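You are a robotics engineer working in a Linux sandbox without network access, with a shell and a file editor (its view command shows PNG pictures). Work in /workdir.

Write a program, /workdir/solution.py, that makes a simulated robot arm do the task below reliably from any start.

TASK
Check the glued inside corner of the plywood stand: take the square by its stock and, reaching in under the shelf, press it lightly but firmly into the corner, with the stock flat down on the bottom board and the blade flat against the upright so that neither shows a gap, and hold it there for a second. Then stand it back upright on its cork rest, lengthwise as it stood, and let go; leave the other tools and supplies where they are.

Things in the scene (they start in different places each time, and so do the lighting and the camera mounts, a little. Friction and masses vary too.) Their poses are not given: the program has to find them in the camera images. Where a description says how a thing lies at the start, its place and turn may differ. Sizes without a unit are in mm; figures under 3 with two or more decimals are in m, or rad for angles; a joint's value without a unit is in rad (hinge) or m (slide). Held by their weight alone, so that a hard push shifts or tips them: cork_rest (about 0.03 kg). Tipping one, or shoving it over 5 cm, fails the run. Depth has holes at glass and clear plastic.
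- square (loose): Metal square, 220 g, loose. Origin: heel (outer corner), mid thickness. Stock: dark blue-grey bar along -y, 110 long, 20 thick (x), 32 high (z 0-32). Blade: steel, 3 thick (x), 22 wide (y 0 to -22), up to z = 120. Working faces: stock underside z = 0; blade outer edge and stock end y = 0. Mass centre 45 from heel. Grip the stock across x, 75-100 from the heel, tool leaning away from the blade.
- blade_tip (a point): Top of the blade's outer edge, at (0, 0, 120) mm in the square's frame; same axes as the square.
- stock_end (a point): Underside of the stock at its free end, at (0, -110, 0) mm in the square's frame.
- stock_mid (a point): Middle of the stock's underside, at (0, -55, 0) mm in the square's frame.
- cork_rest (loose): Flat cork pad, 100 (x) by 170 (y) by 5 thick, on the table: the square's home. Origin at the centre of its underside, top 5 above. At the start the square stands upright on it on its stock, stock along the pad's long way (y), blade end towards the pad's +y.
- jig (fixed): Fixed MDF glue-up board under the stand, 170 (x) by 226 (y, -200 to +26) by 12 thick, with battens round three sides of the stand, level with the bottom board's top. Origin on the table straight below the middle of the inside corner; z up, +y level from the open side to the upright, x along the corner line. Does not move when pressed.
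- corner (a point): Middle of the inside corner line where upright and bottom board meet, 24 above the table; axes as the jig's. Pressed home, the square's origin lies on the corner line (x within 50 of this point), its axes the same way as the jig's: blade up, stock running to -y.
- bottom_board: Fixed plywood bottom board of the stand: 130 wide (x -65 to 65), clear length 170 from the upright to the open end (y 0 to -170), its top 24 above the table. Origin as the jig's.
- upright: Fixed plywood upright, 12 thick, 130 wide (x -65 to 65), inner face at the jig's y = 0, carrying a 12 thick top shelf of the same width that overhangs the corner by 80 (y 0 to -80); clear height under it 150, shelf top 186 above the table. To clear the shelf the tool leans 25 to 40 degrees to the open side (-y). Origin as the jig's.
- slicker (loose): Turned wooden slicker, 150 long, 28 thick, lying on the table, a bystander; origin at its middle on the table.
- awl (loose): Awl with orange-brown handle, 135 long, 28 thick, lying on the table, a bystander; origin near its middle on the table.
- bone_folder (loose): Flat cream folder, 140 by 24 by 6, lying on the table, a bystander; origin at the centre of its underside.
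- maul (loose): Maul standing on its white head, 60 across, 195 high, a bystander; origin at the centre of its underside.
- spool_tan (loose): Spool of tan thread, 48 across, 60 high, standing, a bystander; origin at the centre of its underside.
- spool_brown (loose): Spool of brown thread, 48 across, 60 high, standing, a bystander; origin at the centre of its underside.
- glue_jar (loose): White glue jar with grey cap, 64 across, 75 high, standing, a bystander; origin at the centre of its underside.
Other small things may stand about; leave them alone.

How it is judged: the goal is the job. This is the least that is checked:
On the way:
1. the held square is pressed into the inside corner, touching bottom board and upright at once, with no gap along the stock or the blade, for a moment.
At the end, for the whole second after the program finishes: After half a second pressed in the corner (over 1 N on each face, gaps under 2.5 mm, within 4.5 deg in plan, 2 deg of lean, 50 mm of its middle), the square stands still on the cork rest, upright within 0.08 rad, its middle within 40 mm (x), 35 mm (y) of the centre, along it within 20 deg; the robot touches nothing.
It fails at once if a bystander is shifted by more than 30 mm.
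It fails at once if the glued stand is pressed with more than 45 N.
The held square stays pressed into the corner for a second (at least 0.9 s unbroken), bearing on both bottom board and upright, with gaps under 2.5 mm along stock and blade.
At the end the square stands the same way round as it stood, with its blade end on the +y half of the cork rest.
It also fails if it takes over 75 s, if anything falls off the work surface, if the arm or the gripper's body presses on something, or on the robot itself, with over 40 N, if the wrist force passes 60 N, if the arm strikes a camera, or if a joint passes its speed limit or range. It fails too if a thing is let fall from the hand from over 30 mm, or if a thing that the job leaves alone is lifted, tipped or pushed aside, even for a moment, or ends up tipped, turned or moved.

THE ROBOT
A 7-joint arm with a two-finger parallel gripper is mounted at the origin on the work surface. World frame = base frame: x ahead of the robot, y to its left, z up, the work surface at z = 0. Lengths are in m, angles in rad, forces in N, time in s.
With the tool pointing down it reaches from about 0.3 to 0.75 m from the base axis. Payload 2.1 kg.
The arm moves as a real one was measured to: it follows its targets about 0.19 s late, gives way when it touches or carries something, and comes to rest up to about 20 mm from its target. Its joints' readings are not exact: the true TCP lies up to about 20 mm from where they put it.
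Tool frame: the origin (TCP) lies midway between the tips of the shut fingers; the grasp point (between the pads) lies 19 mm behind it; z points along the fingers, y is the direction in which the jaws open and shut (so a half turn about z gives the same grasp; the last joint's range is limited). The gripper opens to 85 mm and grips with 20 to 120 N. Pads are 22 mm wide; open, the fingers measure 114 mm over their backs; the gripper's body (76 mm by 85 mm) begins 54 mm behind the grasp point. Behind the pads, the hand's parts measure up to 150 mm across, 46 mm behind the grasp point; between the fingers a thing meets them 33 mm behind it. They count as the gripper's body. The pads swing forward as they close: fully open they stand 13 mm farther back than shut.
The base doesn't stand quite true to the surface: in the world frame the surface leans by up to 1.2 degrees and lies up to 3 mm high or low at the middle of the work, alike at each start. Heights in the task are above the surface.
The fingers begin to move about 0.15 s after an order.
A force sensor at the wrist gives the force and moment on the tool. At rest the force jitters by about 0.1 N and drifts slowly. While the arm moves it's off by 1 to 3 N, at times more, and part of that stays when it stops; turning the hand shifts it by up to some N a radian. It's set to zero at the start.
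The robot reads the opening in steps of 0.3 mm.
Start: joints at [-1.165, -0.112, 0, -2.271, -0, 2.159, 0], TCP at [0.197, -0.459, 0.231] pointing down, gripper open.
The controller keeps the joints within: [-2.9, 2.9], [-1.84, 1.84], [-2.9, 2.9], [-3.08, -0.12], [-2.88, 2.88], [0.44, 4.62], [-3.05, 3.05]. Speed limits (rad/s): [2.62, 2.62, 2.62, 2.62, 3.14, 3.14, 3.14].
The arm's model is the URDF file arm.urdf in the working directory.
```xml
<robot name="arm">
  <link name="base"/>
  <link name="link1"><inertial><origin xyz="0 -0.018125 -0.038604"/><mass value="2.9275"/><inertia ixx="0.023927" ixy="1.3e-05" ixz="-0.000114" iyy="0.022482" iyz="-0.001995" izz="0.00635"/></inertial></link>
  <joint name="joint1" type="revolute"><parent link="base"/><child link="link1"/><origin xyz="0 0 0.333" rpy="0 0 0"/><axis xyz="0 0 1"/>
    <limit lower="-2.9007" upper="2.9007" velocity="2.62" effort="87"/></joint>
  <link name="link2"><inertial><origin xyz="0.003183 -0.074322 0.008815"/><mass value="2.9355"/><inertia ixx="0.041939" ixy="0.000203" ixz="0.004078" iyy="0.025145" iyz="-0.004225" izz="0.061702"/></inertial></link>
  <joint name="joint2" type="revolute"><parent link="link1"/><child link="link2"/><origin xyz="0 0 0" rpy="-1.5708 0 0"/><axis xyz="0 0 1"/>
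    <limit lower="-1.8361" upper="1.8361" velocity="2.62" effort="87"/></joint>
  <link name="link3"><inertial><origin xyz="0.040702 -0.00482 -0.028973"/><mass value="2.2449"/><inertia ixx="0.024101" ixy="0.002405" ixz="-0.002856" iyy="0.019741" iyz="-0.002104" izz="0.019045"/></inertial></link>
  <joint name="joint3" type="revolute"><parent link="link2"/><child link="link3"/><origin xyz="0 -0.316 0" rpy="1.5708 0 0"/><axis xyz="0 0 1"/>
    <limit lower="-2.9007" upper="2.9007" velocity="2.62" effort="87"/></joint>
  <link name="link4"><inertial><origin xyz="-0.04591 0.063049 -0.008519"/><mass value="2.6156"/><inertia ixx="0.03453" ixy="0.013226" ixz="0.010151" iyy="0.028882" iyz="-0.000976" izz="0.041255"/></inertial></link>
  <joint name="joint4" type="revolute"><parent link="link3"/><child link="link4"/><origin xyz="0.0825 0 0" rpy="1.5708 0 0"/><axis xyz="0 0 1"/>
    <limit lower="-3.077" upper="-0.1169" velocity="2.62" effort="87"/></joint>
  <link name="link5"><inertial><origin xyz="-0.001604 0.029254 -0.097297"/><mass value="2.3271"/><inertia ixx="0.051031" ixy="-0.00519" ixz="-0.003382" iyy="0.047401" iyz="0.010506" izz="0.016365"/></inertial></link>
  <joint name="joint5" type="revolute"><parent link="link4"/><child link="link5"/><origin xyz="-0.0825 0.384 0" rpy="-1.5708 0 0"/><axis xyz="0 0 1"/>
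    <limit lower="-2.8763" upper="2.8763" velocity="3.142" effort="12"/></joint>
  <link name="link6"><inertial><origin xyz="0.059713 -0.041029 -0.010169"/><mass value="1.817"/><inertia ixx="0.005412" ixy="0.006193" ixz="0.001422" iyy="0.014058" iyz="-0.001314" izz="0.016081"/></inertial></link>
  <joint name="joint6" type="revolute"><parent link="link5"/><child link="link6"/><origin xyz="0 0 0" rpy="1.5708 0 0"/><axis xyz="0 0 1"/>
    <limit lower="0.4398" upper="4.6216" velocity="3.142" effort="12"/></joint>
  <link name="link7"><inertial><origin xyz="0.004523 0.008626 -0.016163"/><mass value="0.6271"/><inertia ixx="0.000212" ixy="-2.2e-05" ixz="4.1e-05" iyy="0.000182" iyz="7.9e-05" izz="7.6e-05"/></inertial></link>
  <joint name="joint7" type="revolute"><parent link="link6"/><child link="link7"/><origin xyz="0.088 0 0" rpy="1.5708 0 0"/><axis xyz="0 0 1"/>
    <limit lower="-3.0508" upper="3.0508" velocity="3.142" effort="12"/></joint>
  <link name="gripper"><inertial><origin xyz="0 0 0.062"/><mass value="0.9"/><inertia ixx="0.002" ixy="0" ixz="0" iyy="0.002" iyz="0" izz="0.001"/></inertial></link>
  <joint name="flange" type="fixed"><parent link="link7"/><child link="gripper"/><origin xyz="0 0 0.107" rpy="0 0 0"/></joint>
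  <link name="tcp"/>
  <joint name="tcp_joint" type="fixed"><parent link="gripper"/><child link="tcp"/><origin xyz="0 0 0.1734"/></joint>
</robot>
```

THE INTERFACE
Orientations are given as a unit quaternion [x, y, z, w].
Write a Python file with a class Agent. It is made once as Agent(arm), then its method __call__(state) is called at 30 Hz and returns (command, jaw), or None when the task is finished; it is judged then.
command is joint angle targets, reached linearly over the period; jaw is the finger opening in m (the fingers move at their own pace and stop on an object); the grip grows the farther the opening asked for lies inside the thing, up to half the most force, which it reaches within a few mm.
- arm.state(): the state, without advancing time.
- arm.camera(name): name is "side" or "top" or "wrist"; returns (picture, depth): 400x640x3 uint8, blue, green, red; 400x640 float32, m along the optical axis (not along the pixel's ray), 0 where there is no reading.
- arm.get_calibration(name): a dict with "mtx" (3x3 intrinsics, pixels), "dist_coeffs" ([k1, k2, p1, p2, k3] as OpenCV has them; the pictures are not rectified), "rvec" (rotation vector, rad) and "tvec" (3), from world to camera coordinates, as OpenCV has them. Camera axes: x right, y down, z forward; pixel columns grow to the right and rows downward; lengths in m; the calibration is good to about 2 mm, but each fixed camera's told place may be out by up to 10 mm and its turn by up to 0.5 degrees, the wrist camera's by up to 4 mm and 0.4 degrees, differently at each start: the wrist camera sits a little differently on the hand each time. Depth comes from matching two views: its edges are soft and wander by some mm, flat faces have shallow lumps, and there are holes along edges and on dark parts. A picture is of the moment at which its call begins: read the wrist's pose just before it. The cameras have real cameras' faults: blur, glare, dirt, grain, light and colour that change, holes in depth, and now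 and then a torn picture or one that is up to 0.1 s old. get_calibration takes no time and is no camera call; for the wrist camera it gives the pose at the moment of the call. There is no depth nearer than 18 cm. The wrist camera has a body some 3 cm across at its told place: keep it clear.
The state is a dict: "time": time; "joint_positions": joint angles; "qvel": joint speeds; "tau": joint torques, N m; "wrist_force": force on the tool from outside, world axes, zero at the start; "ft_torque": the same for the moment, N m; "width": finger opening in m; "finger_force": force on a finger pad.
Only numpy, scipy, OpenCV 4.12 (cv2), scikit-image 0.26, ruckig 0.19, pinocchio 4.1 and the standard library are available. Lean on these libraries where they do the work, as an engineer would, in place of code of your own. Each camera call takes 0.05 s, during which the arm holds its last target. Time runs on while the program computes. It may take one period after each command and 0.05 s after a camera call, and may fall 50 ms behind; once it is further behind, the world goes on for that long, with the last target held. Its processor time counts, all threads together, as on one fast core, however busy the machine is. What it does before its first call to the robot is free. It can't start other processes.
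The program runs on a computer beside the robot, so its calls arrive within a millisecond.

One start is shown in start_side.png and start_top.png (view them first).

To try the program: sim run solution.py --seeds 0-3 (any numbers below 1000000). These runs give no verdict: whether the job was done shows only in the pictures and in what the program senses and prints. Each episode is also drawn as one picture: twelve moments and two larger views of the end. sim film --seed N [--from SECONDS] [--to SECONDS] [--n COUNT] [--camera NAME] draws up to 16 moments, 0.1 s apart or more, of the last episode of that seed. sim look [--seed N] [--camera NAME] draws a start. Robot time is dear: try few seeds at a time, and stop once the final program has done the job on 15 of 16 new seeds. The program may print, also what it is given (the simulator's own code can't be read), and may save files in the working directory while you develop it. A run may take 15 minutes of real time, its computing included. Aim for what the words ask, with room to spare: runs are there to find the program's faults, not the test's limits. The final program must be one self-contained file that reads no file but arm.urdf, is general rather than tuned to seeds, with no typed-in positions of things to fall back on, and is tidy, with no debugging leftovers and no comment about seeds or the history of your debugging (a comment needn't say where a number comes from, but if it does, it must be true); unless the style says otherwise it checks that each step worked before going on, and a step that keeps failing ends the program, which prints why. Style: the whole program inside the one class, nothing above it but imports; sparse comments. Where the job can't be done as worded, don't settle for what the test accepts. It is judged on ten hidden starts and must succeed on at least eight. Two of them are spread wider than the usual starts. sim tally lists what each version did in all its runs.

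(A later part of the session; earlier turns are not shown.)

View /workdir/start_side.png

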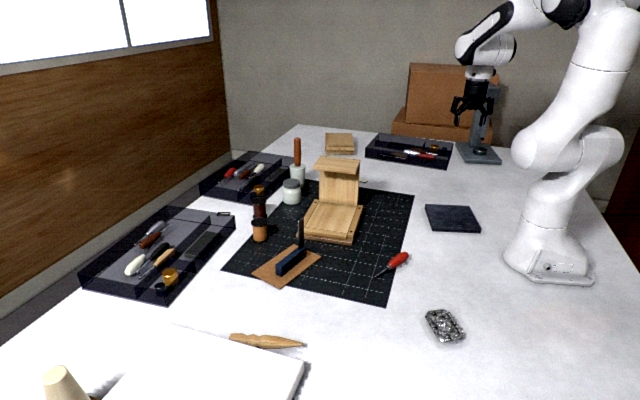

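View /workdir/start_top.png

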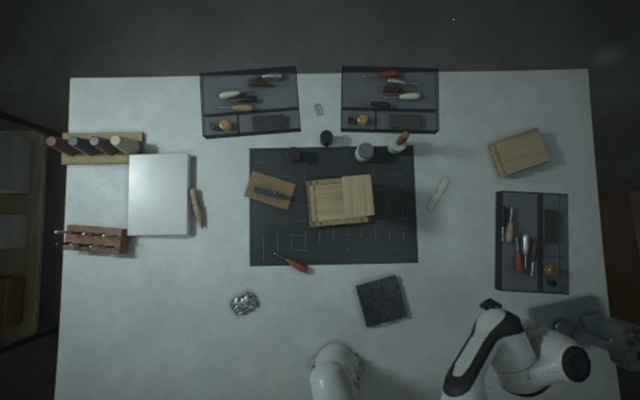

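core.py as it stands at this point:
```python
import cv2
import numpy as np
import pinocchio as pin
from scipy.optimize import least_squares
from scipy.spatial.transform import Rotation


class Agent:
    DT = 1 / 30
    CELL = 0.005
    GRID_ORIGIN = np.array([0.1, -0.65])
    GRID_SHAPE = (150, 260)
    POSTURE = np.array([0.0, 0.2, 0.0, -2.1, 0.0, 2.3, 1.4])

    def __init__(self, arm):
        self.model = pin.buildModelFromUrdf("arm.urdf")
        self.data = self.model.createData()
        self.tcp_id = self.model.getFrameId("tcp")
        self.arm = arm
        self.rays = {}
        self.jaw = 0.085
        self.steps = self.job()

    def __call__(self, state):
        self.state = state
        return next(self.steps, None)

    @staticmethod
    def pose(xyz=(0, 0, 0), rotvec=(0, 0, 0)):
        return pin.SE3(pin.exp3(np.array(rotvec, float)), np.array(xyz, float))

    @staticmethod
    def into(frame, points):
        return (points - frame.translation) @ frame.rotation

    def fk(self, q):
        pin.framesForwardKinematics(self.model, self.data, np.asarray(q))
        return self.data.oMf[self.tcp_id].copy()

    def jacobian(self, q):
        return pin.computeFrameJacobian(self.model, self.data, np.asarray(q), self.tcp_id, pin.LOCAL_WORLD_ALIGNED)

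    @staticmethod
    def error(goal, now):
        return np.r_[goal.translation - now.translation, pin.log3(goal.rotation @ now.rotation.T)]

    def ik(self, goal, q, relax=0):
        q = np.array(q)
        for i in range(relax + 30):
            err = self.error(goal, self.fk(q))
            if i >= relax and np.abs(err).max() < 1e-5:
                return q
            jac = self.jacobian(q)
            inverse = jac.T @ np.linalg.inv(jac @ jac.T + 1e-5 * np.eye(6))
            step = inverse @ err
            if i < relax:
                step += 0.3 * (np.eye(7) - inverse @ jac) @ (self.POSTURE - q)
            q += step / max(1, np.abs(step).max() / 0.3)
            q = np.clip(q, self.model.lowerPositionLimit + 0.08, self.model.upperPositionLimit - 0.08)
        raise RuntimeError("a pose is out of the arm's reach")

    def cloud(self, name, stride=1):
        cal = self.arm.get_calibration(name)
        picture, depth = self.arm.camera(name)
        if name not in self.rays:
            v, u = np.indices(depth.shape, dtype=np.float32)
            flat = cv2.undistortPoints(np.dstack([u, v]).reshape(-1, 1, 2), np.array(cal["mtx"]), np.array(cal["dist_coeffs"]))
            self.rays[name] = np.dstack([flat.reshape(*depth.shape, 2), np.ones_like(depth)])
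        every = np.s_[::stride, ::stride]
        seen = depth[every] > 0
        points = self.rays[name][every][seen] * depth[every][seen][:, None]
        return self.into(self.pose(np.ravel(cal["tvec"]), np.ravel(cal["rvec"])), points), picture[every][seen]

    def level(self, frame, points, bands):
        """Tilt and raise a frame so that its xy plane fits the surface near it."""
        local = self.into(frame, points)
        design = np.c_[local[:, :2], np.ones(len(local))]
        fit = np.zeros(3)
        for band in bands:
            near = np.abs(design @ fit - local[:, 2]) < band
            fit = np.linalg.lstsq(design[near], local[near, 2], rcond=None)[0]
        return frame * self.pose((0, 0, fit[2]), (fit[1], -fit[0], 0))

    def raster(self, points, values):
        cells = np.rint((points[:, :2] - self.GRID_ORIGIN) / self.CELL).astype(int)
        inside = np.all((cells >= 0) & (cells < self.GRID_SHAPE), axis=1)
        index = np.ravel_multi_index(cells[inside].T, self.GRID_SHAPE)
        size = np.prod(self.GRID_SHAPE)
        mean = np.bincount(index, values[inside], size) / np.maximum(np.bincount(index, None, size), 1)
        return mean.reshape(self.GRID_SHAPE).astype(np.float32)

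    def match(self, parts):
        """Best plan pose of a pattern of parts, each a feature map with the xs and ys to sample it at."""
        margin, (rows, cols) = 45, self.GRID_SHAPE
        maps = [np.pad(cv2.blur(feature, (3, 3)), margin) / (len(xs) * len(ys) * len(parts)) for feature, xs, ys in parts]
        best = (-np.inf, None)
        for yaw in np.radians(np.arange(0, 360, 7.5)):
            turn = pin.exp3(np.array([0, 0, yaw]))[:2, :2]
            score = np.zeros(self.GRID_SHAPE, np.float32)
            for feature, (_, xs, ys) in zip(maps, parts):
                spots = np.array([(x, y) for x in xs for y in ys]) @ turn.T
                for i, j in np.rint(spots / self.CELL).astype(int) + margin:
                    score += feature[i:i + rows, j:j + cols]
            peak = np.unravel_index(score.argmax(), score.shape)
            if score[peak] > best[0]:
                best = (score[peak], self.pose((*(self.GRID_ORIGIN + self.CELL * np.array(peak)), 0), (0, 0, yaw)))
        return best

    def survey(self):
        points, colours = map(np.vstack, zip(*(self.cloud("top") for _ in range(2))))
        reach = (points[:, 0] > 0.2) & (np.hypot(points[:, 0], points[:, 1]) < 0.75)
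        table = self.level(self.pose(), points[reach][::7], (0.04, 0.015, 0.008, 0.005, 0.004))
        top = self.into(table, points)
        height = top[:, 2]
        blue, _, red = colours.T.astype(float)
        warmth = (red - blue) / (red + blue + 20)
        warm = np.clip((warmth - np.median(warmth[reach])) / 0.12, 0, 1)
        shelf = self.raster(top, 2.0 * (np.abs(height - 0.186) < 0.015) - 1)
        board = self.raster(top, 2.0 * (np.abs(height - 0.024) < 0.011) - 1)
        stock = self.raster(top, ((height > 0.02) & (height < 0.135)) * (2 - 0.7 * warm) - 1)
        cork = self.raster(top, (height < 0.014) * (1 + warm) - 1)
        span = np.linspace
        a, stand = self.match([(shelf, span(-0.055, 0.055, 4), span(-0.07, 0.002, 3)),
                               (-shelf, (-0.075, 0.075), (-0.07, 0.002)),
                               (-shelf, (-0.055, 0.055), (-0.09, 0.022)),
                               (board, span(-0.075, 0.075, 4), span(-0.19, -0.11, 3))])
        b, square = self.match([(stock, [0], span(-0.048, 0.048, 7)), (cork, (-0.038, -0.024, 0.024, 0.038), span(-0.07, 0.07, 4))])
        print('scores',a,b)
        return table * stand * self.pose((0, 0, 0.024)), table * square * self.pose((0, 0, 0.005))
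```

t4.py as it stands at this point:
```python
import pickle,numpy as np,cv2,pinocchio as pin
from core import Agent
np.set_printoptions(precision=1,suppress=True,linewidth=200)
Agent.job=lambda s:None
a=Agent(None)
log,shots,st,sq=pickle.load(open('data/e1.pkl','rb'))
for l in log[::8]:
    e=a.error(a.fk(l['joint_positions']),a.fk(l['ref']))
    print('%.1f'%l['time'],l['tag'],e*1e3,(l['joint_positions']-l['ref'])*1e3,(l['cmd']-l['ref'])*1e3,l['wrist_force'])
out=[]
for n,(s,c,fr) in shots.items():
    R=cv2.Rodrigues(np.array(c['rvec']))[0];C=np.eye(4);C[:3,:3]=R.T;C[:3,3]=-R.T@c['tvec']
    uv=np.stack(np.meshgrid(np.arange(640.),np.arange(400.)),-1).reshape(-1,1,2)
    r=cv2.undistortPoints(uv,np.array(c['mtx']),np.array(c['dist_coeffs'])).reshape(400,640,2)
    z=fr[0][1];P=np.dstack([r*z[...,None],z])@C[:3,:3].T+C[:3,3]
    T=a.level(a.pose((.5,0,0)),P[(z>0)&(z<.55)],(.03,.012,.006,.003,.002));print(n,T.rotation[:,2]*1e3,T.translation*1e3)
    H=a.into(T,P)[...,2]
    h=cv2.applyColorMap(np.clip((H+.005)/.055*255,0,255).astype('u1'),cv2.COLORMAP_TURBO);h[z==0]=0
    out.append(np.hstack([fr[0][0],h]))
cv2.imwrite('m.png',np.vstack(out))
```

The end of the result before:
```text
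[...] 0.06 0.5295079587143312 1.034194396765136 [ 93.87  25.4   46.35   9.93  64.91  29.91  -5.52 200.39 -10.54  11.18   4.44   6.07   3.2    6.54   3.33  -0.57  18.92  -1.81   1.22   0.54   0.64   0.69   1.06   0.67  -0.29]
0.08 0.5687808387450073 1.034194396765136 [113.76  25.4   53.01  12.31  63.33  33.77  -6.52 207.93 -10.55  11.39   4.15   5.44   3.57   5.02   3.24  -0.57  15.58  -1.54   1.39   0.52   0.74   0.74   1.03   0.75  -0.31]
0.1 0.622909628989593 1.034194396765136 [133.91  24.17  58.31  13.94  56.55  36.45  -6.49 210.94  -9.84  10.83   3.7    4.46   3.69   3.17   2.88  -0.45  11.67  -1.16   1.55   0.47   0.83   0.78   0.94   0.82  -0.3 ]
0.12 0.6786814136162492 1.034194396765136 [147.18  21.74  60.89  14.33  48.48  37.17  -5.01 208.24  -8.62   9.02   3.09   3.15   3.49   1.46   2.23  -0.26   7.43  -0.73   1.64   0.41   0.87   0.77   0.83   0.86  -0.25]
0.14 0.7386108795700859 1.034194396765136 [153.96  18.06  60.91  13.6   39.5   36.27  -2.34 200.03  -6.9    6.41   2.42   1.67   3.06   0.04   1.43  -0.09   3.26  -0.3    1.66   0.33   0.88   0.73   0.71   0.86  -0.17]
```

```bash
cd /workdir; sed -i '/^for i in range(100/d' id.py; sed -n '1,/^tn=/p' id.py > id2.py; cat >> id2.py <<'E'
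Y=np.array([pin.computeJointTorqueRegressor(a.model,a.data,x,0*x,0*x).copy() for x in q]);Y=Y[:,:,abs(Y).max((0,1))>1e-3]
for d in [0,.01,.02,.03,.04,.06,.08]:
    c=np.array([np.interp(t-d,t+1/30,cmd[:,j]) for j in range(7)]).T;e=c-q
    A=[];b=[]
    for i in range(2,len(t)):
        A.append(np.c_[np.diag(e[i]),J[i][:3].T@J[i][:3]@e[i],J[i][3:].T@J[i][3:]@e[i],-np.diag(v[i]),-J[i][:3].T@J[i][:3]@v[i],-J[i][3:].T@J[i][3:]@v[i],np.eye(7),Y[i]]);b.append((tau-G)[i])
    A=np.vstack(A);b=np.concatenate(b);w=np.linalg.lstsq(A,b,rcond=1e-6)[0];print(d,(A@w-b).reshape(-1,7).std(0),w[:18])
    u=(A[:,:18]@w[:18]).reshape(-1,7)-D[2:]
    print('   fric',np.array([np.linalg.lstsq(np.c_[np.sign(v[2:,j]),v[2:,j],np.ones(len(u))][abs(v[2:,j])>.01],u[abs(v[2:,j])>.01,j],rcond=None)[0] for j in range(7)]).T.ravel())
E
OMP_NUM_THREADS=1 python3 id2.py
```

```text
(array([0.03, 0.13, 0.53]), array([811,   5,   1]))
0 [0.37 0.36 0.3  0.36 0.16 0.18 0.16] [ 43.78  38.96  48.03  15.43  36.84  24.39  12.57 203.11   3.4    8.43   7.82  10.68   4.19   6.63   3.39   2.19  29.44   0.69]
   fric [ 0.72  1.07  0.59  0.69  0.76  0.85  0.32 -0.14  0.6   1.51  0.77 -1.32 -0.14  0.02 -0.18 -1.06  0.06  0.4   0.03  0.    0.  ]
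0.01 [0.36 0.33 0.28 0.34 0.16 0.17 0.16] [ 45.56  40.43  49.21  16.09  37.34  25.    13.17 217.58   3.39   8.31   7.99  10.59   4.39   6.35   3.32   2.17  29.99   0.69]
   fric [ 0.73  1.1   0.61  0.72  0.78  0.88  0.33 -0.15  0.51  1.33  0.69 -1.32 -0.23  0.   -0.18 -1.13  0.05  0.43  0.03  0.01  0.  ]
0.02 [0.35 0.29 0.27 0.32 0.16 0.17 0.15] [ 47.34  41.94  50.31  16.75  37.78  25.58  13.74 233.61   3.38   8.15   8.15  10.45   4.58   6.03   3.22   2.14  30.54   0.71]
   fric [ 0.74  1.12  0.62  0.75  0.79  0.9   0.34 -0.17  0.42  1.14  0.6  -1.32 -0.31 -0.01 -0.18 -1.21  0.04  0.46  0.03  0.01 -0.  ]
0.03 [0.35 0.25 0.25 0.3  0.16 0.18 0.14] [ 49.12  43.45  51.3   17.39  38.15  26.11  14.29 251.26   3.38   7.95   8.3   10.24   4.77   5.68   3.09   2.1   31.07   0.73]
   fric [ 0.75  1.15  0.63  0.79  0.8   0.92  0.35 -0.18  0.33  0.96  0.52 -1.3  -0.39 -0.03 -0.18 -1.3   0.02  0.49  0.03  0.02 -0.  ]
0.04 [0.35 0.21 0.24 0.29 0.16 0.19 0.14] [ 50.61  44.94  52.11  17.95  38.44  26.55  14.74 268.67   3.4    7.66   8.41   9.94   4.92   5.29   2.92   2.03  31.22   0.75]
   fric [ 0.75  1.17  0.64  0.82  0.81  0.94  0.36 -0.19  0.24  0.8   0.44 -1.28 -0.46 -0.04 -0.18 -1.38  0.    0.53  0.03  0.03 -0.  ]
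0.06 [0.38 0.16 0.24 0.26 0.17 0.22 0.13] [ 53.13  47.89  53.29  18.88  38.85  27.23  15.45 304.97   3.48   6.89   8.53   9.1    5.13   4.41   2.49   1.83  30.78   0.8 ]
   fric [ 0.75  1.21  0.66  0.88  0.83  0.98  0.38 -0.2   0.09  0.47  0.28 -1.21 -0.59 -0.07 -0.17 -1.56 -0.04  0.61  0.02  0.04 -0.  ]
0.08 [0.43 0.17 0.25 0.26 0.17 0.25 0.12] [ 54.77  50.69  53.83  19.45  39.12  27.63  15.89 338.54   3.6    5.9    8.5    7.98   5.18   3.44   1.97   1.57  28.73   0.85]
   fric [ 0.75  1.24  0.67  0.93  0.85  1.01  0.39 -0.21 -0.02  0.15  0.15 -1.09 -0.69 -0.09 -0.16 -1.72 -0.09  0.68  0.02  0.05 -0.01]
```

```bash
cd /workdir; cat > tune.py <<'E'
import numpy as np,pinocchio as pin,itertools
from multiprocessing import Pool
from core import Agent
np.set_printoptions(precision=1,suppress=True,linewidth=200)
Agent.job=lambda s:None
a=Agent(None)
KQ=np.array([48,43,51,18,38,26,14.]);KX=np.r_[[280]*3,[3.5]*3];FR=np.array([.75,1.1,.63,.75,.5,.85,.35])
DQ=np.array([8,8.3,10,4.8,5.7,3.1,2.1]);DX=np.r_[[31]*3,[.7]*3]
def run(p,delay,fs):
    kp,kd,ki,fc,e0=p
    rng=np.random.default_rng(0)
    q=np.array([0.346,0.5,-0.25,-2.0,-0.5,2.3,2.2]);v=np.zeros(7);T0=a.fk(q);refs=[q]*30;ends=[];last=np.zeros(3)
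    for d,T in [((0,.04,.1),1.3),((0,.09,.01),1.5),((0,0,0),1.6),((0,.003,-.006),.7)]:
        d=np.array(d)
        for s in np.linspace(0,1,int(T*30)):
            s=s**3*(10-15*s+6*s*s);refs.append(a.ik(a.pose(last+(d-last)*s)*T0,refs[-1]))
        last=d;ends.append(len(refs));refs+=[refs[-1]]*36
    cm=[q,q];trim=np.zeros(7);E=[];V=[];h=1/300
    for i,r in enumerate(refs):
        R=lambda k:refs[max(i-k,0)]
        vr=(r-R(1))*30;ar=(r-2*R(1)+R(2))*900;e=R(2)-q;J=a.jacobian(q);K=np.diag(KQ)+J.T*KX@J;D=np.diag(DQ)+J.T*DX@J
        M=pin.crba(a.model,a.data,q)+.1*np.eye(7)
        trim+=ki/30*np.clip(e,-.01,.01)
        cm.append(r+.16*vr+kp*e+kd*((R(1)-R(3))*15-v-rng.normal(0,.0015,7))+trim+np.linalg.solve(K,M@ar+fc*FR*np.tanh(vr/.01+e/e0)))
        E.append(a.error(a.fk(q),a.fk(R(2))));V.append(abs(v).max())
        A=M+h*D;Ai=np.linalg.inv(A);f=np.zeros(7)
        for k in range(10):
            x=max(0,i+1+(k+1)/10-delay*30);j=int(x);c=cm[j]+(x-j)*(cm[min(j+1,len(cm)-1)]-cm[j])
            v=Ai@(M@v+h*(K@(c-q)+J[2]*2)+f)
            for _ in range(3):
                for j in range(7):
                    n=min(max(f[j]-v[j]/Ai[j,j],-fs*FR[j]*h),fs*FR[j]*h);v=v+Ai[:,j]*(n-f[j]);f[j]=n
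            q=q+h*v
    E=np.array(E)*1e3;n=np.c_[np.linalg.norm(E[:,:3],axis=1),np.linalg.norm(E[:,3:],axis=1)]
    return np.r_[n[30:].max(0),np.max([n[k+12] for k in ends],0),np.max([n[k+24:k+36].max(0) for k in ends],0),1e3*max(max(V[k+24:k+36]) for k in ends)]
def f(p): return p,run(p,.03,1.2),run(p,.06,.75)
ps=[(0,0,2,0,1)]+[(kp,kd,ki,fc,e0) for kp,kd in [(.5,.05),(1,.1),(1.5,.15)] for ki in (2,4) for fc,e0 in [(0,1),(.6,.004),(.8,.008)]]
for r in Pool(4).map(f,ps): print(*r)
E
OMP_NUM_THREADS=1 OPENBLAS_NUM_THREADS=1 python3 tune.py
```

```text
(0, 0, 2, 0, 1) [10.4 47.6  6.5 26.9  4.3 20.5 20.6] [ 7.6 31.9  3.2  7.3  2.4  9.3 13.5]
(0.5, 0.05, 2, 0, 1) [ 8.6 32.7  5.9 15.5  4.9  9.9 14.2] [ 6.  21.1  2.5  7.   2.1  7.8  9.9]
(0.5, 0.05, 2, 0.6, 0.004) [ 4.8 19.7  2.4  3.5  1.9  3.7  4. ] [3.6 7.6 1.2 2.1 1.  1.7 2.6]
(0.5, 0.05, 2, 0.8, 0.008) [ 4.5 16.2  2.8  4.3  2.1  3.6  4.8] [4.  4.  1.  1.9 0.8 2.1 2. ]
(0.5, 0.05, 4, 0, 1) [ 8.1 28.8  2.5  8.   2.3  9.6 18.8] [ 5.6 17.5  1.2  7.9  1.   3.7  8.8]
(0.5, 0.05, 4, 0.6, 0.004) [ 6.  18.4  1.9  5.3  1.4  5.5 14. ] [3.7 6.  1.1 2.3 0.9 2.2 5.7]
(0.5, 0.05, 4, 0.8, 0.008) [ 5.5 13.5  2.7  4.3  1.1  4.3 11.8] [3.7 5.6 1.1 2.3 0.9 2.5 3.3]
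(1, 0.1, 2, 0, 1) [ 6.6 24.   4.4 10.   3.6  6.4 11.1] [ 5.5 16.5  2.   6.   1.7  6.7  7.9]
(1, 0.1, 2, 0.6, 0.004) [ 3.6 14.8  2.1  3.9  1.6  3.5  4.8] [2.7 6.3 0.8 1.9 0.8 1.8 3.1]
(1, 0.1, 2, 0.8, 0.008) [ 3.4 12.2  2.2  4.3  1.8  4.3  4.5] [3.1 3.3 1.1 1.1 1.  1.1 2.4]
(1, 0.1, 4, 0, 1) [ 6.5 23.1  2.4  7.5  1.9  8.4 14.7] [ 5.4 14.7  1.6  6.7  0.7  3.6  9.1]
(1, 0.1, 4, 0.6, 0.004) [ 4.6 14.7  1.8  5.1  1.5  4.   8.2] [2.5 4.9 1.  1.7 0.7 1.6 3.9]
(1, 0.1, 4, 0.8, 0.008) [ 4.1 11.7  1.8  4.   1.5  4.4 10.2] [2.4 4.1 0.8 1.8 0.7 1.6 3.6]
(1.5, 0.15, 2, 0, 1) [ 5.3 18.7  3.3  7.2  2.6  5.1  8.5] [ 4.5 13.6  1.7  5.5  1.5  5.6  7.1]
(1.5, 0.15, 2, 0.6, 0.004) [ 2.8 11.4  1.8  4.3  1.4  3.4  5.4] [2.6 7.  1.  1.8 0.9 1.9 1. ]
(1.5, 0.15, 2, 0.8, 0.008) [2.8 9.2 1.8 4.3 1.6 4.2 4.7] [3.  4.3 0.9 2.1 0.9 2.1 2.9]
(1.5, 0.15, 4, 0, 1) [ 5.3 18.7  2.2  7.   1.7  7.5 12.1] [ 4.6 13.2  1.3  4.9  0.6  2.8  7.8]
(1.5, 0.15, 4, 0.6, 0.004) [ 3.6 12.2  1.6  4.9  1.3  3.2  6. ] [2.2 6.1 1.  2.2 1.  1.6 5.4]
(1.5, 0.15, 4, 0.8, 0.008) [ 3.1 10.1  1.7  4.   1.2  3.4  7.5] [2.5 4.4 0.8 2.5 0.6 2.2 9.2]
```

```bash
cd /workdir; cat > solution.py <<'E'
import itertools

import cv2
import numpy as np
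import pinocchio as pin
from scipy.optimize import least_squares
from scipy.spatial import cKDTree


class Agent:
    """Presses a try square into the stand's inside corner and puts it back on its rest.

    The job is one generator that yields a command per period. A square pose has its origin
    at the heel, a stand pose at the middle of the corner line.
    """

    class Failure(Exception):
        pass

    DT = 1 / 30
    POSTURE = np.array([0.0, 0.2, 0.0, -2.1, 0.0, 2.3, 1.4])
    # Rough model of the arm, fitted to its response in free motion.
    JOINT_STIFFNESS = np.array([48.0, 43.0, 51.0, 18.0, 38.0, 26.0, 14.0])
    TOOL_STIFFNESS = np.array([280.0, 280.0, 280.0, 3.5, 3.5, 3.5])
    FRICTION = np.array([0.75, 1.1, 0.63, 0.75, 0.5, 0.85, 0.35])

    OPEN, AJAR, SHUT = 0.085, 0.055, 0.008
    LEAN = np.radians(32)
    GRIP = (0, -0.081, 0.012)
    # Force on the upright, force on the board, and moment about the heel that keeps both faces flat.
    PRESS = np.array([8.0, -9.0, 0.3])
    HOLD = 1.6

    # Outlines seen from above: half width, y from, y to, height.
    STOCK = (0.01, -0.11, 0.0, 0.032)
    JIG = (0.085, -0.2, 0.026, -0.012)
    CORK_TOP, BOARD_TOP, SHELF_TOP = 0.005, 0.024, 0.186
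    # Spheres (x, y, z, radius) round the camera, hand and held stock, in the tool frame.
    HULL = np.array([[-0.073, -0.022, -0.142, 0.025], [0, 0.035, -0.065, 0.035], [0, -0.035, -0.065, 0.035],
                     [0, 0, -0.11, 0.05], [0, 0, -0.18, 0.055], [0, 0, -0.26, 0.08],
                     [0, 0, -0.01, 0.035], [0.055, 0, 0.03, 0.02]])

    CELL = 0.005
    GRID_ORIGIN = np.array([0.1, -0.65])
    GRID_SHAPE = (150, 260)

    def __init__(self, arm):
        cv2.setNumThreads(1)
        self.arm = arm
        self.model = pin.buildModelFromUrdf("arm.urdf")
        self.data = self.model.createData()
        self.tcp_id = self.model.getFrameId("tcp")
        self.rays = {}
        self.jaw = self.OPEN
        self.trim = np.zeros(7)
        self.grip = self.tool(self.GRIP, self.LEAN)
        self.state = self.q = self.past = self.table = self.obstacles = None
        self.steps = self.job()

    def __call__(self, state):
        self.state = state
        try:
            return next(self.steps, None)
        except self.Failure as failure:
            print("Stopped:", failure)
            return None

    # The job

    def job(self):
        self.q = np.array(self.state["joint_positions"])
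        self.past = [self.q] * 3
        stand, middle = yield from self.retry(self.survey, 4)
        yield from self.move(self.pose((0, 0, 0.1)) * self.fk(self.q))
        square = yield from self.retry(self.find_square, 3, middle)
        home = yield from self.retry(self.pick, 3, square)
        try:
            yield from self.check_corner(stand, home)
        except self.Failure:
            yield from self.put_back(home)
            raise
        yield from self.put_back(home)
        yield from self.retry(self.inspect_square, 3, home)
        print("Done: the square sat flat in the corner and is back on its rest.")

    def retry(self, step, tries, *args):
        for attempt in range(tries - 1):
            try:
                return (yield from step(attempt, *args))
            except self.Failure as failure:
                print("Trying again:", failure)
        return (yield from step(tries - 1, *args))

    def survey(self, attempt):
        """Rough poses of the stand and of the stock's middle, from the top camera."""
        yield from self.wait(0.5 * attempt)
        points, colours, _ = self.cloud("top")
        reach = (points[:, 0] > 0.2) & (np.hypot(points[:, 0], points[:, 1]) < 0.75)
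        self.table = self.level(self.pose(), points[reach], 0)
        points = self.into(self.table, points)
        height = points[:, 2]
        blue, _, red = colours.T.astype(float)
        warmth = (red - blue) / (red + blue + 20)
        warm = np.clip((warmth - np.median(warmth[reach])) / 0.12, 0, 1)
        shelf = self.raster(points, 2.0 * (np.abs(height - self.SHELF_TOP) < 0.015) - 1)
        board = self.raster(points, 2.0 * (np.abs(height - self.BOARD_TOP) < 0.011) - 1)
        stock = self.raster(points, ((height > 0.02) & (height < 0.135)) * (2 - 0.7 * warm) - 1)
        cork = self.raster(points, (height < 0.014) * (1 + warm) - 1)
        span = np.linspace
        stand = self.match("stand", [(0.4 * shelf, span(-0.055, 0.055, 4), span(-0.07, 0.002, 3)),
                                     (-0.1 * shelf, (-0.075, 0.075), (-0.07, 0.002)),
                                     (-0.1 * shelf, (-0.055, 0.055), (-0.09, 0.022)),
                                     (0.4 * board, span(-0.075, 0.075, 4), span(-0.18, -0.11, 3))])
        middle = self.match("square", [(0.5 * stock, (0,), span(-0.048, 0.048, 7)),
                                       (0.5 * cork, (-0.038, -0.024, 0.024, 0.038), span(-0.07, 0.07, 4))])
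        if middle.rotation[:, 1] @ stand.rotation[:, 1] < 0:
            middle = middle * self.pose(rotvec=(0, 0, np.pi))

        tops = points[(height > 0.04) & (height < 0.23) & (points[:, 0] > 0.25)]
        tops = tops[(self.outside(self.into(stand, tops), self.JIG) > 0.02)
                    & (np.linalg.norm(self.into(middle, tops)[:, :2], axis=1) > 0.08)]
        self.obstacles = cKDTree(np.vstack([tops * (1, 1, share) for share in (1, 0.8, 0.6, 0.4)]))
        return (self.table * stand * self.pose((0, 0, self.BOARD_TOP)),
                self.table * middle * self.pose((0, 0, self.CORK_TOP)))

    def find_square(self, attempt, middle):
        """Look down from beside the square to locate the stock and tell which end has the blade."""
        aside = (0.08, 0.05, 0.1)[attempt] * -np.sign(middle.rotation[:, 0] @ middle.translation)
        yield from self.swing(middle * self.tool((aside, 0.045 + 0.015 * attempt, 0.25), 0.1))
        yield from self.settle(0.01)
        points, _, eye = self.cloud("wrist")
        middle = self.level(middle, points, self.CORK_TOP)
        local = self.into(middle, points)
        top = local[(np.abs(local - (0, 0, self.STOCK[3])) < (0.05, 0.095, 0.004)).all(axis=1)]
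        self.require(len(top) > 200, "the wrist camera does not see the stock")
        square = middle * self.pose((*np.median(top[:, :2], axis=0), 0)) * self.pose((0, 0.055, 0))
        square = self.fit_outline("stock", square, self.STOCK, points, eye)
        ends = [square, square * self.pose((0, -0.11, 0), (0, 0, np.pi))]
        votes = [self.blade_votes(end, points, eye) for end in ends]
        self.require(abs(votes[0] - votes[1]) > 50, "cannot tell which end of the stock has the blade")
        return ends[np.argmax(votes)]

    def inspect_square(self, attempt, square):
        """Locate the square from just above the grip, where the joints' errors are nearly those at the grip."""
        spot = ((0, -0.09, 0.112), (0.02, -0.075, 0.13), (-0.015, -0.085, 0.145))[attempt]
        yield from self.swing(square * self.tool(spot, self.LEAN))
        yield from self.settle(0.004)
        points, _, eye = self.cloud("wrist")
        square = self.level(square, points, self.CORK_TOP)
        return self.unskew(self.fit_outline("stock", square, self.STOCK, points, eye))

    def pick(self, attempt, square):
        self.jaw = self.OPEN
        square = yield from self.inspect_square(attempt, square)
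        self.jaw = self.AJAR
        try:
            yield from self.move(self.held(square, z=0.045), 0.1, guard=12)
            yield from self.move(self.held(square), 0.05, guard=12)
            yield from self.settle(0.0015)
            yield from self.work_jaw(self.SHUT, 1.2)
            self.require_grip()
            home = self.hand() * self.grip.inverse()
            yield from self.move(self.held(home, z=0.015), 0.05)
            self.require_grip()
            return home
        except self.Failure:
            yield from self.work_jaw(self.AJAR, 0.5)
            yield from self.move(self.held(square, z=0.1), 0.1)
            raise

    def check_corner(self, stand, home):
        height, entry, spot = self.plan_route(stand, home)
        trail = [self.held(home, z=height + self.BOARD_TOP), self.held(stand, entry, -0.14, height)]
        problem = None
        try:
            for goal in trail:
                yield from self.move(goal)
            stand = yield from self.retry(self.inspect_stand, 3, stand, entry)
            trail.append(self.held(stand, entry, -0.108, 0.014))
            yield from self.move(trail[-1], 0.12, guard=12)
            yield from self.settle(0.003)
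            points, _, _ = self.cloud("wrist")
            stand = self.unskew(self.level(stand, points, self.BOARD_TOP))
            yield from self.retry(self.seat, 2, stand * self.pose((spot, 0, 0)))
        except self.Failure as failure:
            problem = failure
        yield from self.move(trail.pop(), 0.08)
        while trail:
            yield from self.move(trail.pop())
        if problem:
            raise problem

    def plan_route(self, stand, home):
        """Carrying height, and offsets along the corner for entry and press, that keep clear of bystanders."""
        best = (-np.inf, None)
        for route in itertools.product((0.1, 0.21), (0, 0.035, -0.035, 0.07, -0.07), (0, 0.025, -0.025)):
            height, entry, spot = route
            stops = [self.held(home, z=height + self.BOARD_TOP), self.held(stand, entry, -0.14, height),
                     self.held(stand, entry, -0.108, 0.014), self.held(stand, spot)]
            poses = [self.between(a, b, s) for a, b in zip(stops, stops[1:]) for s in np.linspace(0.1, 1, 10)]
            centres = np.array([self.into(pose.inverse() * self.table, self.HULL[:, :3]) for pose in poses])
            room = (self.obstacles.query(centres, distance_upper_bound=0.13)[0] - self.HULL[:, 3]).min()
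            if room > best[0] + 0.003:
                best = (room, route)
            if room > 0.04:
                break
        self.require(best[0] > 0, "there is no clear way into the stand")
        return best[1]

    def inspect_stand(self, attempt, stand, entry):
        yield from self.move(self.held(stand, entry, -0.14, 0.1 + 0.03 * attempt))
        yield from self.settle(0.006)
        self.require_grip()
        points, _, eye = self.cloud("wrist")
        stand = self.level(stand, points, self.BOARD_TOP)
        return self.unskew(self.fit_outline("jig", stand, self.JIG, points, eye))

    def seat(self, attempt, corner):
        clear = self.held(corner, y=-0.012 - 0.005 * attempt, z=0.007)
        try:
            yield from self.move(clear, 0.08, guard=12)
            yield from self.settle(0.002)
            tare = yield from self.tare()
            yield from self.touch("bottom board", -corner.rotation[:, 2], tare, 2.5, 0.022)
            yield from self.touch("upright", corner.rotation[:, 1], tare, 5, 0.035)
            yield from self.press(corner, tare)
        except self.Failure:
            yield from self.move(clear, 0.05)
            raise
        yield from self.move(clear, 0.05)

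    def press(self, corner, tare):
        """Control force on both faces and moment about the heel, so that the corner itself aligns the square."""
        followed = self.seating(corner)
        felt, extra, steady, previous = np.zeros(3), np.zeros(3), 0, followed
        for step in range(int(7 / self.DT)):
            share = min(1, 0.3 + step * self.DT)
            seating = self.seating(corner)
            followed = followed + 0.2 * (seating - followed)
            self.q = self.ik(corner * self.pose((0, *followed[:2]), (followed[2], 0, 0)) * self.grip, self.q)
            axes = self.press_axes(corner)
            felt += 0.3 * (np.linalg.solve(axes, tare - self.wrench())[1:4] - felt)
            extra += 1.5 * self.DT * (share * self.PRESS - felt)
            extra = np.clip(extra, (-8, -8, -1), (8, 8, 1))
            push = axes[:, 1:4] @ ((share - 0.3) * self.PRESS + extra)
            yield from self.tick(push)
            bearing = (np.abs(felt - self.PRESS) < (2, 2, 0.2)).all()
            if bearing and (np.abs(seating - previous) < (0.001, 0.001, 0.006)).all():
                steady += self.DT
            else:
                steady, previous = 0, seating
            astray = (np.abs(seating) > (0.02, 0.015, 0.08)).any() or np.abs(felt).max() > 22
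            if steady >= self.HOLD or astray:
                break
        for s in self.ramp(0.5):
            yield from self.tick((1 - s) * push)
        self.require(steady >= self.HOLD, "the square does not sit flat and steady in the corner")
        self.require_grip()

    def seating(self, corner):
        """The held square's y, z and pitch in the corner's frame."""
        square = corner.inverse() * self.hand() * self.grip.inverse()
        return np.r_[square.translation[1:], pin.log3(square.rotation)[0]]

    def press_axes(self, corner):
        """Maps a wrench at the heel, in the corner's axes, to one at the TCP in the world's."""
        return pin.SE3(corner.rotation, self.hand().rotation @ self.grip.inverse().translation).dualAction

    def put_back(self, home):
        yield from self.move(self.held(home, z=0.01), 0.1)
        yield from self.settle(0.002)
        self.require_grip()
        tare = yield from self.tare()
        yield from self.touch("cork rest", -home.rotation[:, 2], tare, 3, 0.025)
        yield from self.wait(0.3)
        yield from self.work_jaw(self.AJAR, 1.0)
        self.require(self.state["width"] > 0.04, "the fingers do not open")
        yield from self.move(self.held(home, y=-0.008, z=0.06), 0.08)
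        self.jaw = self.OPEN

    def require(self, condition, problem):
        if not condition:
            raise self.Failure(problem)

    def require_grip(self):
        self.require(abs(self.state["width"] - 0.02) < 0.004 and self.state["finger_force"] > 5,
                     "the stock is not between the fingers")

    # Seeing

    def cloud(self, name):
        """World points and colours of two pictures, and the camera's place."""
        points, colours = [], []
        for _ in range(2):
            calibration = self.arm.get_calibration(name)
            picture, depth = self.arm.camera(name)
            if name not in self.rays:
                v, u = np.indices(depth.shape, dtype=np.float32)
                flat = cv2.undistortPoints(np.dstack([u, v]).reshape(-1, 1, 2), np.array(calibration["mtx"]),
                                           np.array(calibration["dist_coeffs"]))
                self.rays[name] = np.dstack([flat.reshape(*depth.shape, 2), np.ones_like(depth)])
            world = self.pose(np.ravel(calibration["tvec"]), np.ravel(calibration["rvec"]))
            seen = depth > 0
            points.append(self.into(world, self.rays[name][seen] * depth[seen, None]))
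            colours.append(picture[seen])
        return np.vstack(points), np.vstack(colours), world.inverse().translation.copy()

    def level(self, frame, points, height):
        """Tilt and shift a frame until it lies level at the given height above the table seen round it."""
        local = self.into(frame, points[::7])
        local = local[np.hypot(local[:, 0], local[:, 1]) < (0.3 if height else 1)]
        design, rise = np.c_[local[:, :2], np.ones(len(local))], local[:, 2] + height
        self.require(len(local) > 1000, "too little depth to find the table")
        rng = np.random.default_rng(0)
        triples, sample = rng.integers(len(local), size=(200, 3)), rng.integers(len(local), size=1000)
        fits = (np.linalg.pinv(design[triples]) @ rise[triples, None])[..., 0]
        above = rise[sample] - fits @ design[sample].T
        support = (np.abs(above) < 0.003).sum(axis=1) - 3 * (above < -0.009).sum(axis=1)
        fit = fits[support.argmax()]
        for band in (0.004, 0.003, 0.0025):
            near = np.abs(design @ fit - rise) < band
            fit = np.linalg.lstsq(design[near], rise[near], rcond=None)[0]
        self.require((np.abs(fit) < (0.1, 0.1, 0.05)).all(), "the table is not where it should be in the depth picture")
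        return frame * self.pose((0, 0, fit[2]), (fit[1], -fit[0], 0))

    def raster(self, points, values):
        cells = np.rint((points[:, :2] - self.GRID_ORIGIN) / self.CELL).astype(int)
        inside = ((cells >= 0) & (cells < self.GRID_SHAPE)).all(axis=1)
        index = np.ravel_multi_index(cells[inside].T, self.GRID_SHAPE)
        size = np.prod(self.GRID_SHAPE)
        mean = np.bincount(index, values[inside], size) / np.maximum(np.bincount(index, None, size), 1)
        return mean.reshape(self.GRID_SHAPE).astype(np.float32)

    def match(self, name, parts):
        """Best plan pose of a pattern of parts, each a feature map with the xs and ys to sample it at."""
        margin, (rows, cols) = 45, self.GRID_SHAPE
        maps = [np.pad(cv2.blur(feature, (3, 3)), margin) / (len(xs) * len(ys)) for feature, xs, ys in parts]
        best, found = 0, None
        for yaw in np.radians(np.arange(0, 360, 7.5)):
            turn = pin.exp3(np.array([0, 0, yaw]))[:2, :2]
            score = np.zeros(self.GRID_SHAPE, np.float32)
            for feature, (_, xs, ys) in zip(maps, parts):
                spots = np.array(list(itertools.product(xs, ys))) @ turn.T
                for i, j in np.rint(spots / self.CELL).astype(int) + margin:
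                    score += feature[i:i + rows, j:j + cols]
            peak = np.unravel_index(score.argmax(), score.shape)
            if score[peak] > best:
                best = score[peak]
                found = self.pose((*(self.GRID_ORIGIN + self.CELL * np.array(peak)), 0), (0, 0, yaw))
        self.require(best > 0.35, f"the top camera does not show the {name}")
        return found

    @staticmethod
    def outside(points, outline):
        half, low, high, _ = outline
        return np.maximum(np.abs(points[:, 0]) - half, np.maximum(low - points[:, 1], points[:, 1] - high))

    def fit_outline(self, name, frame, outline, points, eye):
        """Fit a raised rectangle: it holds the points as high as its top, and rays to lower ones miss it."""
        top = outline[3]
        local, eye = self.into(frame, points), self.into(frame, eye)
        local = local[local[:, 2] < top + 0.016]
        missed = local[:, 2] < top - 0.004
        local[missed] = eye + (local[missed] - eye) * (top - eye[2]) / (local[missed, 2:] - eye[2])
        side = np.where(missed, 1, -1)

        def shifted(x):
            return self.pose((x[0], x[1], 0), (0, 0, x[2]))

        def disagreement(x, spots, sides, blur):
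            return np.tanh(self.outside(self.into(shifted(x), spots), outline) / blur) - sides

        shift = np.zeros(3)
        for band, blur in ((0.04, 0.008), (0.015, 0.003), (0.006, 0.001)):
            near = np.flatnonzero(np.abs(self.outside(self.into(shifted(shift), local), outline)) < band)
            near = near[::len(near) // 4000 + 1]
            self.require(min(missed[near].sum(), (~missed[near]).sum()) > 150, f"too little of the {name} shows")
            result = least_squares(disagreement, shift, args=(local[near], side[near], blur),
                                   x_scale=(0.01, 0.01, 0.1), ftol=1e-4, max_nfev=25)
            shift = result.x
        self.require(np.mean(np.abs(result.fun) > 1) < 0.2, f"the {name}'s outline does not fit what is seen")
        return frame * shifted(shift)

    def blade_votes(self, square, points, eye):
        """Rays that end on the blade, less those that pass through where it would be."""
        local, eye = self.into(square, points), self.into(square, eye)
        local = local[(local[:, 0] - eye[0]) * eye[0] < 0]
        crossing = eye + (local - eye) * eye[0] / (eye[0] - local[:, :1])
        aimed = (np.abs(crossing[:, 1:] - (-0.011, 0.085)) < (0.009, 0.03)).all(axis=1)
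        return np.where(local[aimed, 2] > 0.04, 1, -1).sum()

    def unskew(self, frame):
        """A false tilt in the hand's read pose swings what its camera sees about the TCP: undo that shift."""
        skew = pin.exp3(np.cross(frame.rotation[:, 2], self.table.rotation[:, 2]))
        way = self.held(frame).translation - self.hand().translation
        return self.pose(skew @ way - way) * frame

    # Moving

    def tick(self, push=np.zeros(6)):
        """Servo the joints to self.q for one period, against lag, sag and friction, with a wrench at the TCP."""
        q, (last, due, older) = np.array(self.state["joint_positions"]), self.past
        self.past = [self.q, last, due]
        speed, accel = (self.q - last) / self.DT, (self.q - 2 * last + due) / self.DT ** 2
        error, speed_error = due - q, (last - older) / (2 * self.DT) - self.state["qvel"]
        self.trim += 2.5 * self.DT * np.clip(error, -0.01, 0.01) / (1 + (np.abs(speed).max() / 0.3) ** 2)
        jacobian = self.jacobian(q)
        stiffness = np.diag(self.JOINT_STIFFNESS) + jacobian.T * self.TOOL_STIFFNESS @ jacobian
        torque = (pin.crba(self.model, self.data, q) @ np.clip(accel, -3, 3) + jacobian.T @ push
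                  + 0.7 * self.FRICTION * np.tanh(speed / 0.01 + error / 0.006))
        command = self.q + 0.16 * speed + error + 0.1 * speed_error + self.trim + np.linalg.solve(stiffness, torque)
        yield self.limited(command, 0.02), self.jaw

    def ramp(self, seconds):
        s = np.linspace(0, 1, int(seconds / self.DT) + 2)[1:]
        return s ** 3 * (10 - 15 * s + 6 * s ** 2)

    def wait(self, seconds):
        for _ in range(round(seconds / self.DT)):
            yield from self.tick()

    def settle(self, tolerance):
        calm = 0
        for _ in range(int(2 / self.DT)):
            yield from self.tick()
            miss = np.linalg.norm(self.error(self.fk(self.q), self.hand()) * (1, 1, 1, 0.3, 0.3, 0.3))
            calm = calm + 1 if miss < tolerance and np.abs(self.state["qvel"]).max() < 0.012 else 0
            if calm >= 5:
                break
        self.require(miss < 0.015, "the arm does not reach its target")

    def swing(self, goal):
        start, end = self.q, self.ik(goal, self.POSTURE, relax=30)
        for s in self.ramp(0.6 + np.abs(end - start).max() / 0.8):
            self.q = start + s * (end - start)
            yield from self.tick()

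    def move(self, goal, speed=0.2, guard=30):
        """Straight move, given up if the wrist force changes by more than the guard."""
        start, end = self.q, self.ik(goal, self.q, relax=20)
        origin, force = self.fk(start), self.wrench()[:3]
        distance = np.linalg.norm(goal.translation - origin.translation)
        for s in self.ramp(0.5 + max(distance / speed, np.abs(end - start).max() / 0.7)):
            self.q = self.ik(self.between(origin, goal, s), start + s * (end - start))
            yield from self.tick()
            self.require(np.linalg.norm(self.wrench()[:3] - force) < guard, "the hand ran into something")

    def tare(self):
        readings = []
        for _ in range(8):
            yield from self.tick()
            readings.append(self.wrench())
        return np.mean(readings, axis=0)

    def touch(self, name, direction, tare, force, reach):
        origin, contact = self.fk(self.q), 0
        for travel in np.arange(0, reach, 0.012 * self.DT):
            self.q = self.ik(self.pose(travel * direction) * origin, self.q)
            yield from self.tick()
            contact = contact + 1 if (tare - self.wrench())[:3] @ direction > force else 0
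            if contact >= 3:
                return
        raise self.Failure(f"the square does not meet the {name}")

    def work_jaw(self, width, seconds):
        for self.jaw in np.linspace(self.jaw, width, int(seconds / self.DT)):
            yield from self.tick()
        yield from self.wait(0.4)

    def wrench(self):
        return np.r_[self.state["wrist_force"], self.state["ft_torque"]]

    # Geometry

    @staticmethod
    def pose(xyz=(0, 0, 0), rotvec=(0, 0, 0)):
        return pin.SE3(pin.exp3(np.array(rotvec, float)), np.array(xyz, float))

    @staticmethod
    def into(frame, points):
        return (points - frame.translation) @ frame.rotation

    @staticmethod
    def error(goal, now):
        return np.r_[goal.translation - now.translation, pin.log3(goal.rotation @ now.rotation.T)]

    def between(self, start, goal, share):
        step = share * self.error(goal, start)
        return pin.SE3(pin.exp3(step[3:]) @ start.rotation, start.translation + step[:3])

    def tool(self, xyz, lean):
        """Tool pointing down and leaning to -y, jaws across x, the camera on the -y side."""
        return self.pose(xyz, (lean, 0, 0)) * self.pose(rotvec=np.pi * np.sqrt([0.5, 0.5, 0]))

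    def held(self, frame, x=0, y=0, z=0):
        """Tool pose that puts the held square's heel at a place in a frame."""
        return frame * self.pose((x, y, z)) * self.grip

    def hand(self):
        return self.fk(np.array(self.state["joint_positions"]))

    def fk(self, q):
        pin.framesForwardKinematics(self.model, self.data, q)
        return self.data.oMf[self.tcp_id].copy()

    def jacobian(self, q):
        return pin.computeFrameJacobian(self.model, self.data, q, self.tcp_id, pin.LOCAL_WORLD_ALIGNED)

    def limited(self, q, margin):
        return np.clip(q, self.model.lowerPositionLimit + margin, self.model.upperPositionLimit - margin)

    def ik(self, goal, q, relax=0):
        """Newton steps from q; the first `relax` of them also draw the spare freedom to an easy posture."""
        for i in range(relax + 40):
            error = self.error(goal, self.fk(q))
            if i >= relax and np.abs(error).max() < 1e-6:
                return q
            jacobian = self.jacobian(q)
            inverse = jacobian.T @ np.linalg.inv(jacobian @ jacobian.T + 1e-5 * np.eye(6))
            step = inverse @ error
            if i < relax:
                ease = 0.3 * (self.POSTURE - q) + 1.5 * (self.limited(q, 0.5) - q)
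                step += ease - inverse @ jacobian @ ease
            q = self.limited(q + step / max(1, np.abs(step).max() / 0.3), 0.08)
        raise self.Failure("a pose is out of the arm's reach")
E
cat > wrap.py <<'E'


import pickle
np.set_printoptions(precision=1,suppress=True,linewidth=200)
Base=Agent
class Agent(Base):
    def __init__(s,arm):
        s.log=[];s.shots=[];s.tag='';s.notes={}
        class A:
            def get_calibration(_,n): return arm.get_calibration(n)
            def camera(_,n):
                c=arm.get_calibration(n);r=arm.camera(n);s.shots.append((n,s.state,c,r));return r
        super().__init__(A())
    def __call__(s,st):
        r=super().__call__(st)
        if r is None:
            f='/workdir/data/r_%d.pkl'%(abs(s.shots[0][2]['tvec'][0])*1e6);pickle.dump((s.log,s.shots,s.notes),open(f,'wb'));print(f)
        else: s.log.append(dict(st,cmd=r[0],ref=s.past[2],tag=s.tag))
        return r
    def p(s,*a): print('%.1f'%s.state['time'],*a)
    def fit_outline(s,n,f,o,p,e):
        r=super().fit_outline(n,f,o,p,e);s.notes[len(s.shots)-1]=(r.homogeneous,o)
        s.p(n,r.translation*1e3,'yaw %.1f'%(np.degrees(np.arctan2(r.rotation[1,0],r.rotation[0,0]))%360),'n',r.rotation[:2,2]*1e3,'moved',s.error(r,f)*1e3);return r
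    def blade_votes(s,*a):
        r=super().blade_votes(*a);print('votes',r,end=' ');return r
    def plan_route(s,st,home):
        r=super().plan_route(st,home);s.p('route',r,'width',s.state['width'],s.state['finger_force']);s.notes['home']=home.homogeneous;return r
    def touch(s,n,d,t,*a):
        s.tag=n;p=s.hand().translation.copy();s.notes['tare '+n]=t
        yield from super().touch(n,d,t,*a);s.p('touch',n,'%.1f'%((s.hand().translation-p)@d*1e3));s.tag='after'
    def press(s,c,t):
        s.tag='press';s.notes['corner']=c.homogeneous;s.c=c
        yield from super().press(c,t);s.tag='out'
    def ramp(s,T):
        if s.tag=='press':
            s.tag='unload';s.p('seated',s.seating(s.c)*1e3);s.arm.camera('wrist');s.arm.camera('side');s.notes['pressed']=len(s.shots)-2
        return super().ramp(T)
E
cat > t5.py <<'E'
import pickle,glob,os,time,numpy as np
from solution import Agent
np.set_printoptions(precision=4,suppress=True,linewidth=200)
yaw=lambda T:(np.degrees(np.arctan2(T.rotation[1,0],T.rotation[0,0]))%360).round(1)
class Arm:
    def __init__(s,c,fr): s.c=c;s.fr=iter(fr)
    def get_calibration(s,n): return s.c
    def camera(s,n): return next(s.fr)
for f in sorted(glob.glob('data/g_*'),key=os.path.getmtime):
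    a=Agent(Arm(*pickle.load(open(f,'rb'))['top']));t=time.process_time()
    try: next(a.survey(0))
    except StopIteration as e: st,m=e.value
    print(st.translation,yaw(st),m.translation,yaw(m),a.table.rotation[:2,2],a.plan_route(st,m*a.pose((0,.055,0))),round(time.process_time()-t,2))
log,shots,st,sq=pickle.load(open('data/e1.pkl','rb'))
import pinocchio as pin
a.table=a.pose(rotvec=(.016,-.005,0))
for n,(s,c,fr) in shots.items():
    a.arm=Arm(c,fr);a.state=s;t=time.process_time();p,_,e=a.cloud('wrist')
    T=a.fit_outline('',a.level(pin.SE3(sq),p,.005),a.STOCK,p,e) if n<'d' else a.fit_outline('',a.level(pin.SE3(st),p,.024),a.JIG,p,e)
    print(n,a.held(T).translation,a.held(a.unskew(T)).translation,yaw(T),T.rotation[:2,2],a.blade_votes(T,p,e),time.process_time()-t)
for x,y in [(.4,.25),(.4,.35),(.55,.3),(.66,.28),(.68,.15)]:
    r=[]
    for w in range(125,240,15):
        try: q=a.ik(a.held(a.pose((x,y,0),(0,0,np.radians(w)))*a.pose((0,.055,0)),z=.12),a.POSTURE,30);r.append('%d: %.2f %.2f'%(w,q[3],q[6]))
        except a.Failure: r.append('%d: X'%w)
    print(x,y,r)
E
OMP_NUM_THREADS=1 OPENBLAS_NUM_THREADS=1 python3 t5.py
```

```text
[ 0.5249 -0.1854  0.0197] 157.5 [0.63   0.2249 0.0082] 180.0 [-0.0031 -0.0175] (0.1, 0, 0) 1.41
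[ 0.5049 -0.0656  0.0153] 187.5 [0.5499 0.2898 0.0047] 172.5 [-0.0058 -0.0227] (0.1, 0, 0) 0.72
[ 0.5348 -0.2203  0.0284] 180.0 [0.4849 0.2449 0.0137] 165.0 [-0.0069 -0.0101] (0.1, 0, 0) 0.69
[ 0.5349 -0.1104  0.0095] 165.0 [ 0.585   0.2299 -0.0041] 165.0 [-0.0034 -0.0156] (0.1, 0, 0) 0.57
[ 0.6148 -0.1454  0.0136] 165.0 [0.4449 0.2799 0.0003] 150.0 [-0.0073 -0.0164] (0.1, 0.07, 0) 1.06
[ 0.5898 -0.1404  0.0228] 165.0 [0.5149 0.2898 0.0107] 157.5 [-0.009  -0.0177] (0.1, 0, 0) 0.67
[ 0.5898 -0.1203  0.0288] 172.5 [0.5699 0.2049 0.0129] 180.0 [-0.009  -0.0102] (0.1, 0, 0) 1.16
[ 0.5696 -0.1754  0.0271] 165.0 [0.5148 0.3198 0.0147] 195.0 [-0.0138 -0.0149] (0.1, 0, 0) 1.38
[ 0.5398 -0.1204  0.0239] 180.0 [0.5849 0.2099 0.01  ] 165.0 [-0.0062 -0.0148] (0.1, 0, 0) 2.44
[ 0.6247 -0.1604  0.0155] 180.0 [0.5999 0.2699 0.0022] 195.0 [-0.0116 -0.0139] (0.1, 0, 0) 0.22
[ 0.6549 -0.1556  0.0173] 165.0 [0.505  0.1798 0.0055] 195.0 [-0.0054 -0.0238] (0.1, 0.07, 0) 1.73
[ 0.455  -0.2203  0.0209] 165.0 [0.54   0.2749 0.0093] 165.0 [-0.0004 -0.015 ] (0.1, 0, 0) 0.99
a [0.6395 0.2311 0.0268] [0.6333 0.2357 0.0282] 184.5 [-0.0358  0.0071] 262 0.18355171999999698
b [0.6394 0.238  0.0293] [0.6361 0.2397 0.0294] 184.8 [-0.0348 -0.0005] 695 0.1585297610000005
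c [0.6407 0.244  0.032 ] [0.6392 0.2445 0.0313] 184.5 [-0.0337 -0.006 ] 0 0.1157751040000008
d [ 0.5681 -0.1232  0.0439] [ 0.5658 -0.1219  0.0429] 162.1 [-0.0284 -0.003 ] 0 0.15761318599999896
e [ 0.5671 -0.1204  0.0433] [ 0.5668 -0.1202  0.0427] 162.8 [-0.0259 -0.0052] 0 0.10792918699999987
0.4 0.25 ['125: X', '140: -1.78 2.90', '155: -1.85 2.79', '170: -1.95 2.68', '185: -2.08 2.57', '200: -2.22 2.44', '215: -2.36 2.30', '230: -2.51 2.15']
0.4 0.35 ['125: X', '140: -1.45 2.94', '155: -1.51 2.82', '170: -1.62 2.70', '185: -1.75 2.60', '200: -1.90 2.48', '215: -2.06 2.35', '230: -2.22 2.22']
0.55 0.3 ['125: X', '140: X', '155: -0.93 2.61', '170: -1.20 2.47', '185: -1.44 2.34', '200: -1.66 2.23', '215: -1.86 2.11', '230: -2.03 1.99']
0.66 0.28 ['125: X', '140: X', '155: X', '170: X', '185: -0.84 2.12', '200: -1.26 2.01', '215: -1.54 1.90', '230: -1.75 1.77']
0.68 0.15 ['125: X', '140: X', '155: X', '170: -0.94 2.18', '185: -1.31 2.07', '200: -1.57 1.95', '215: -1.78 1.83', '230: -1.95 1.69']
```

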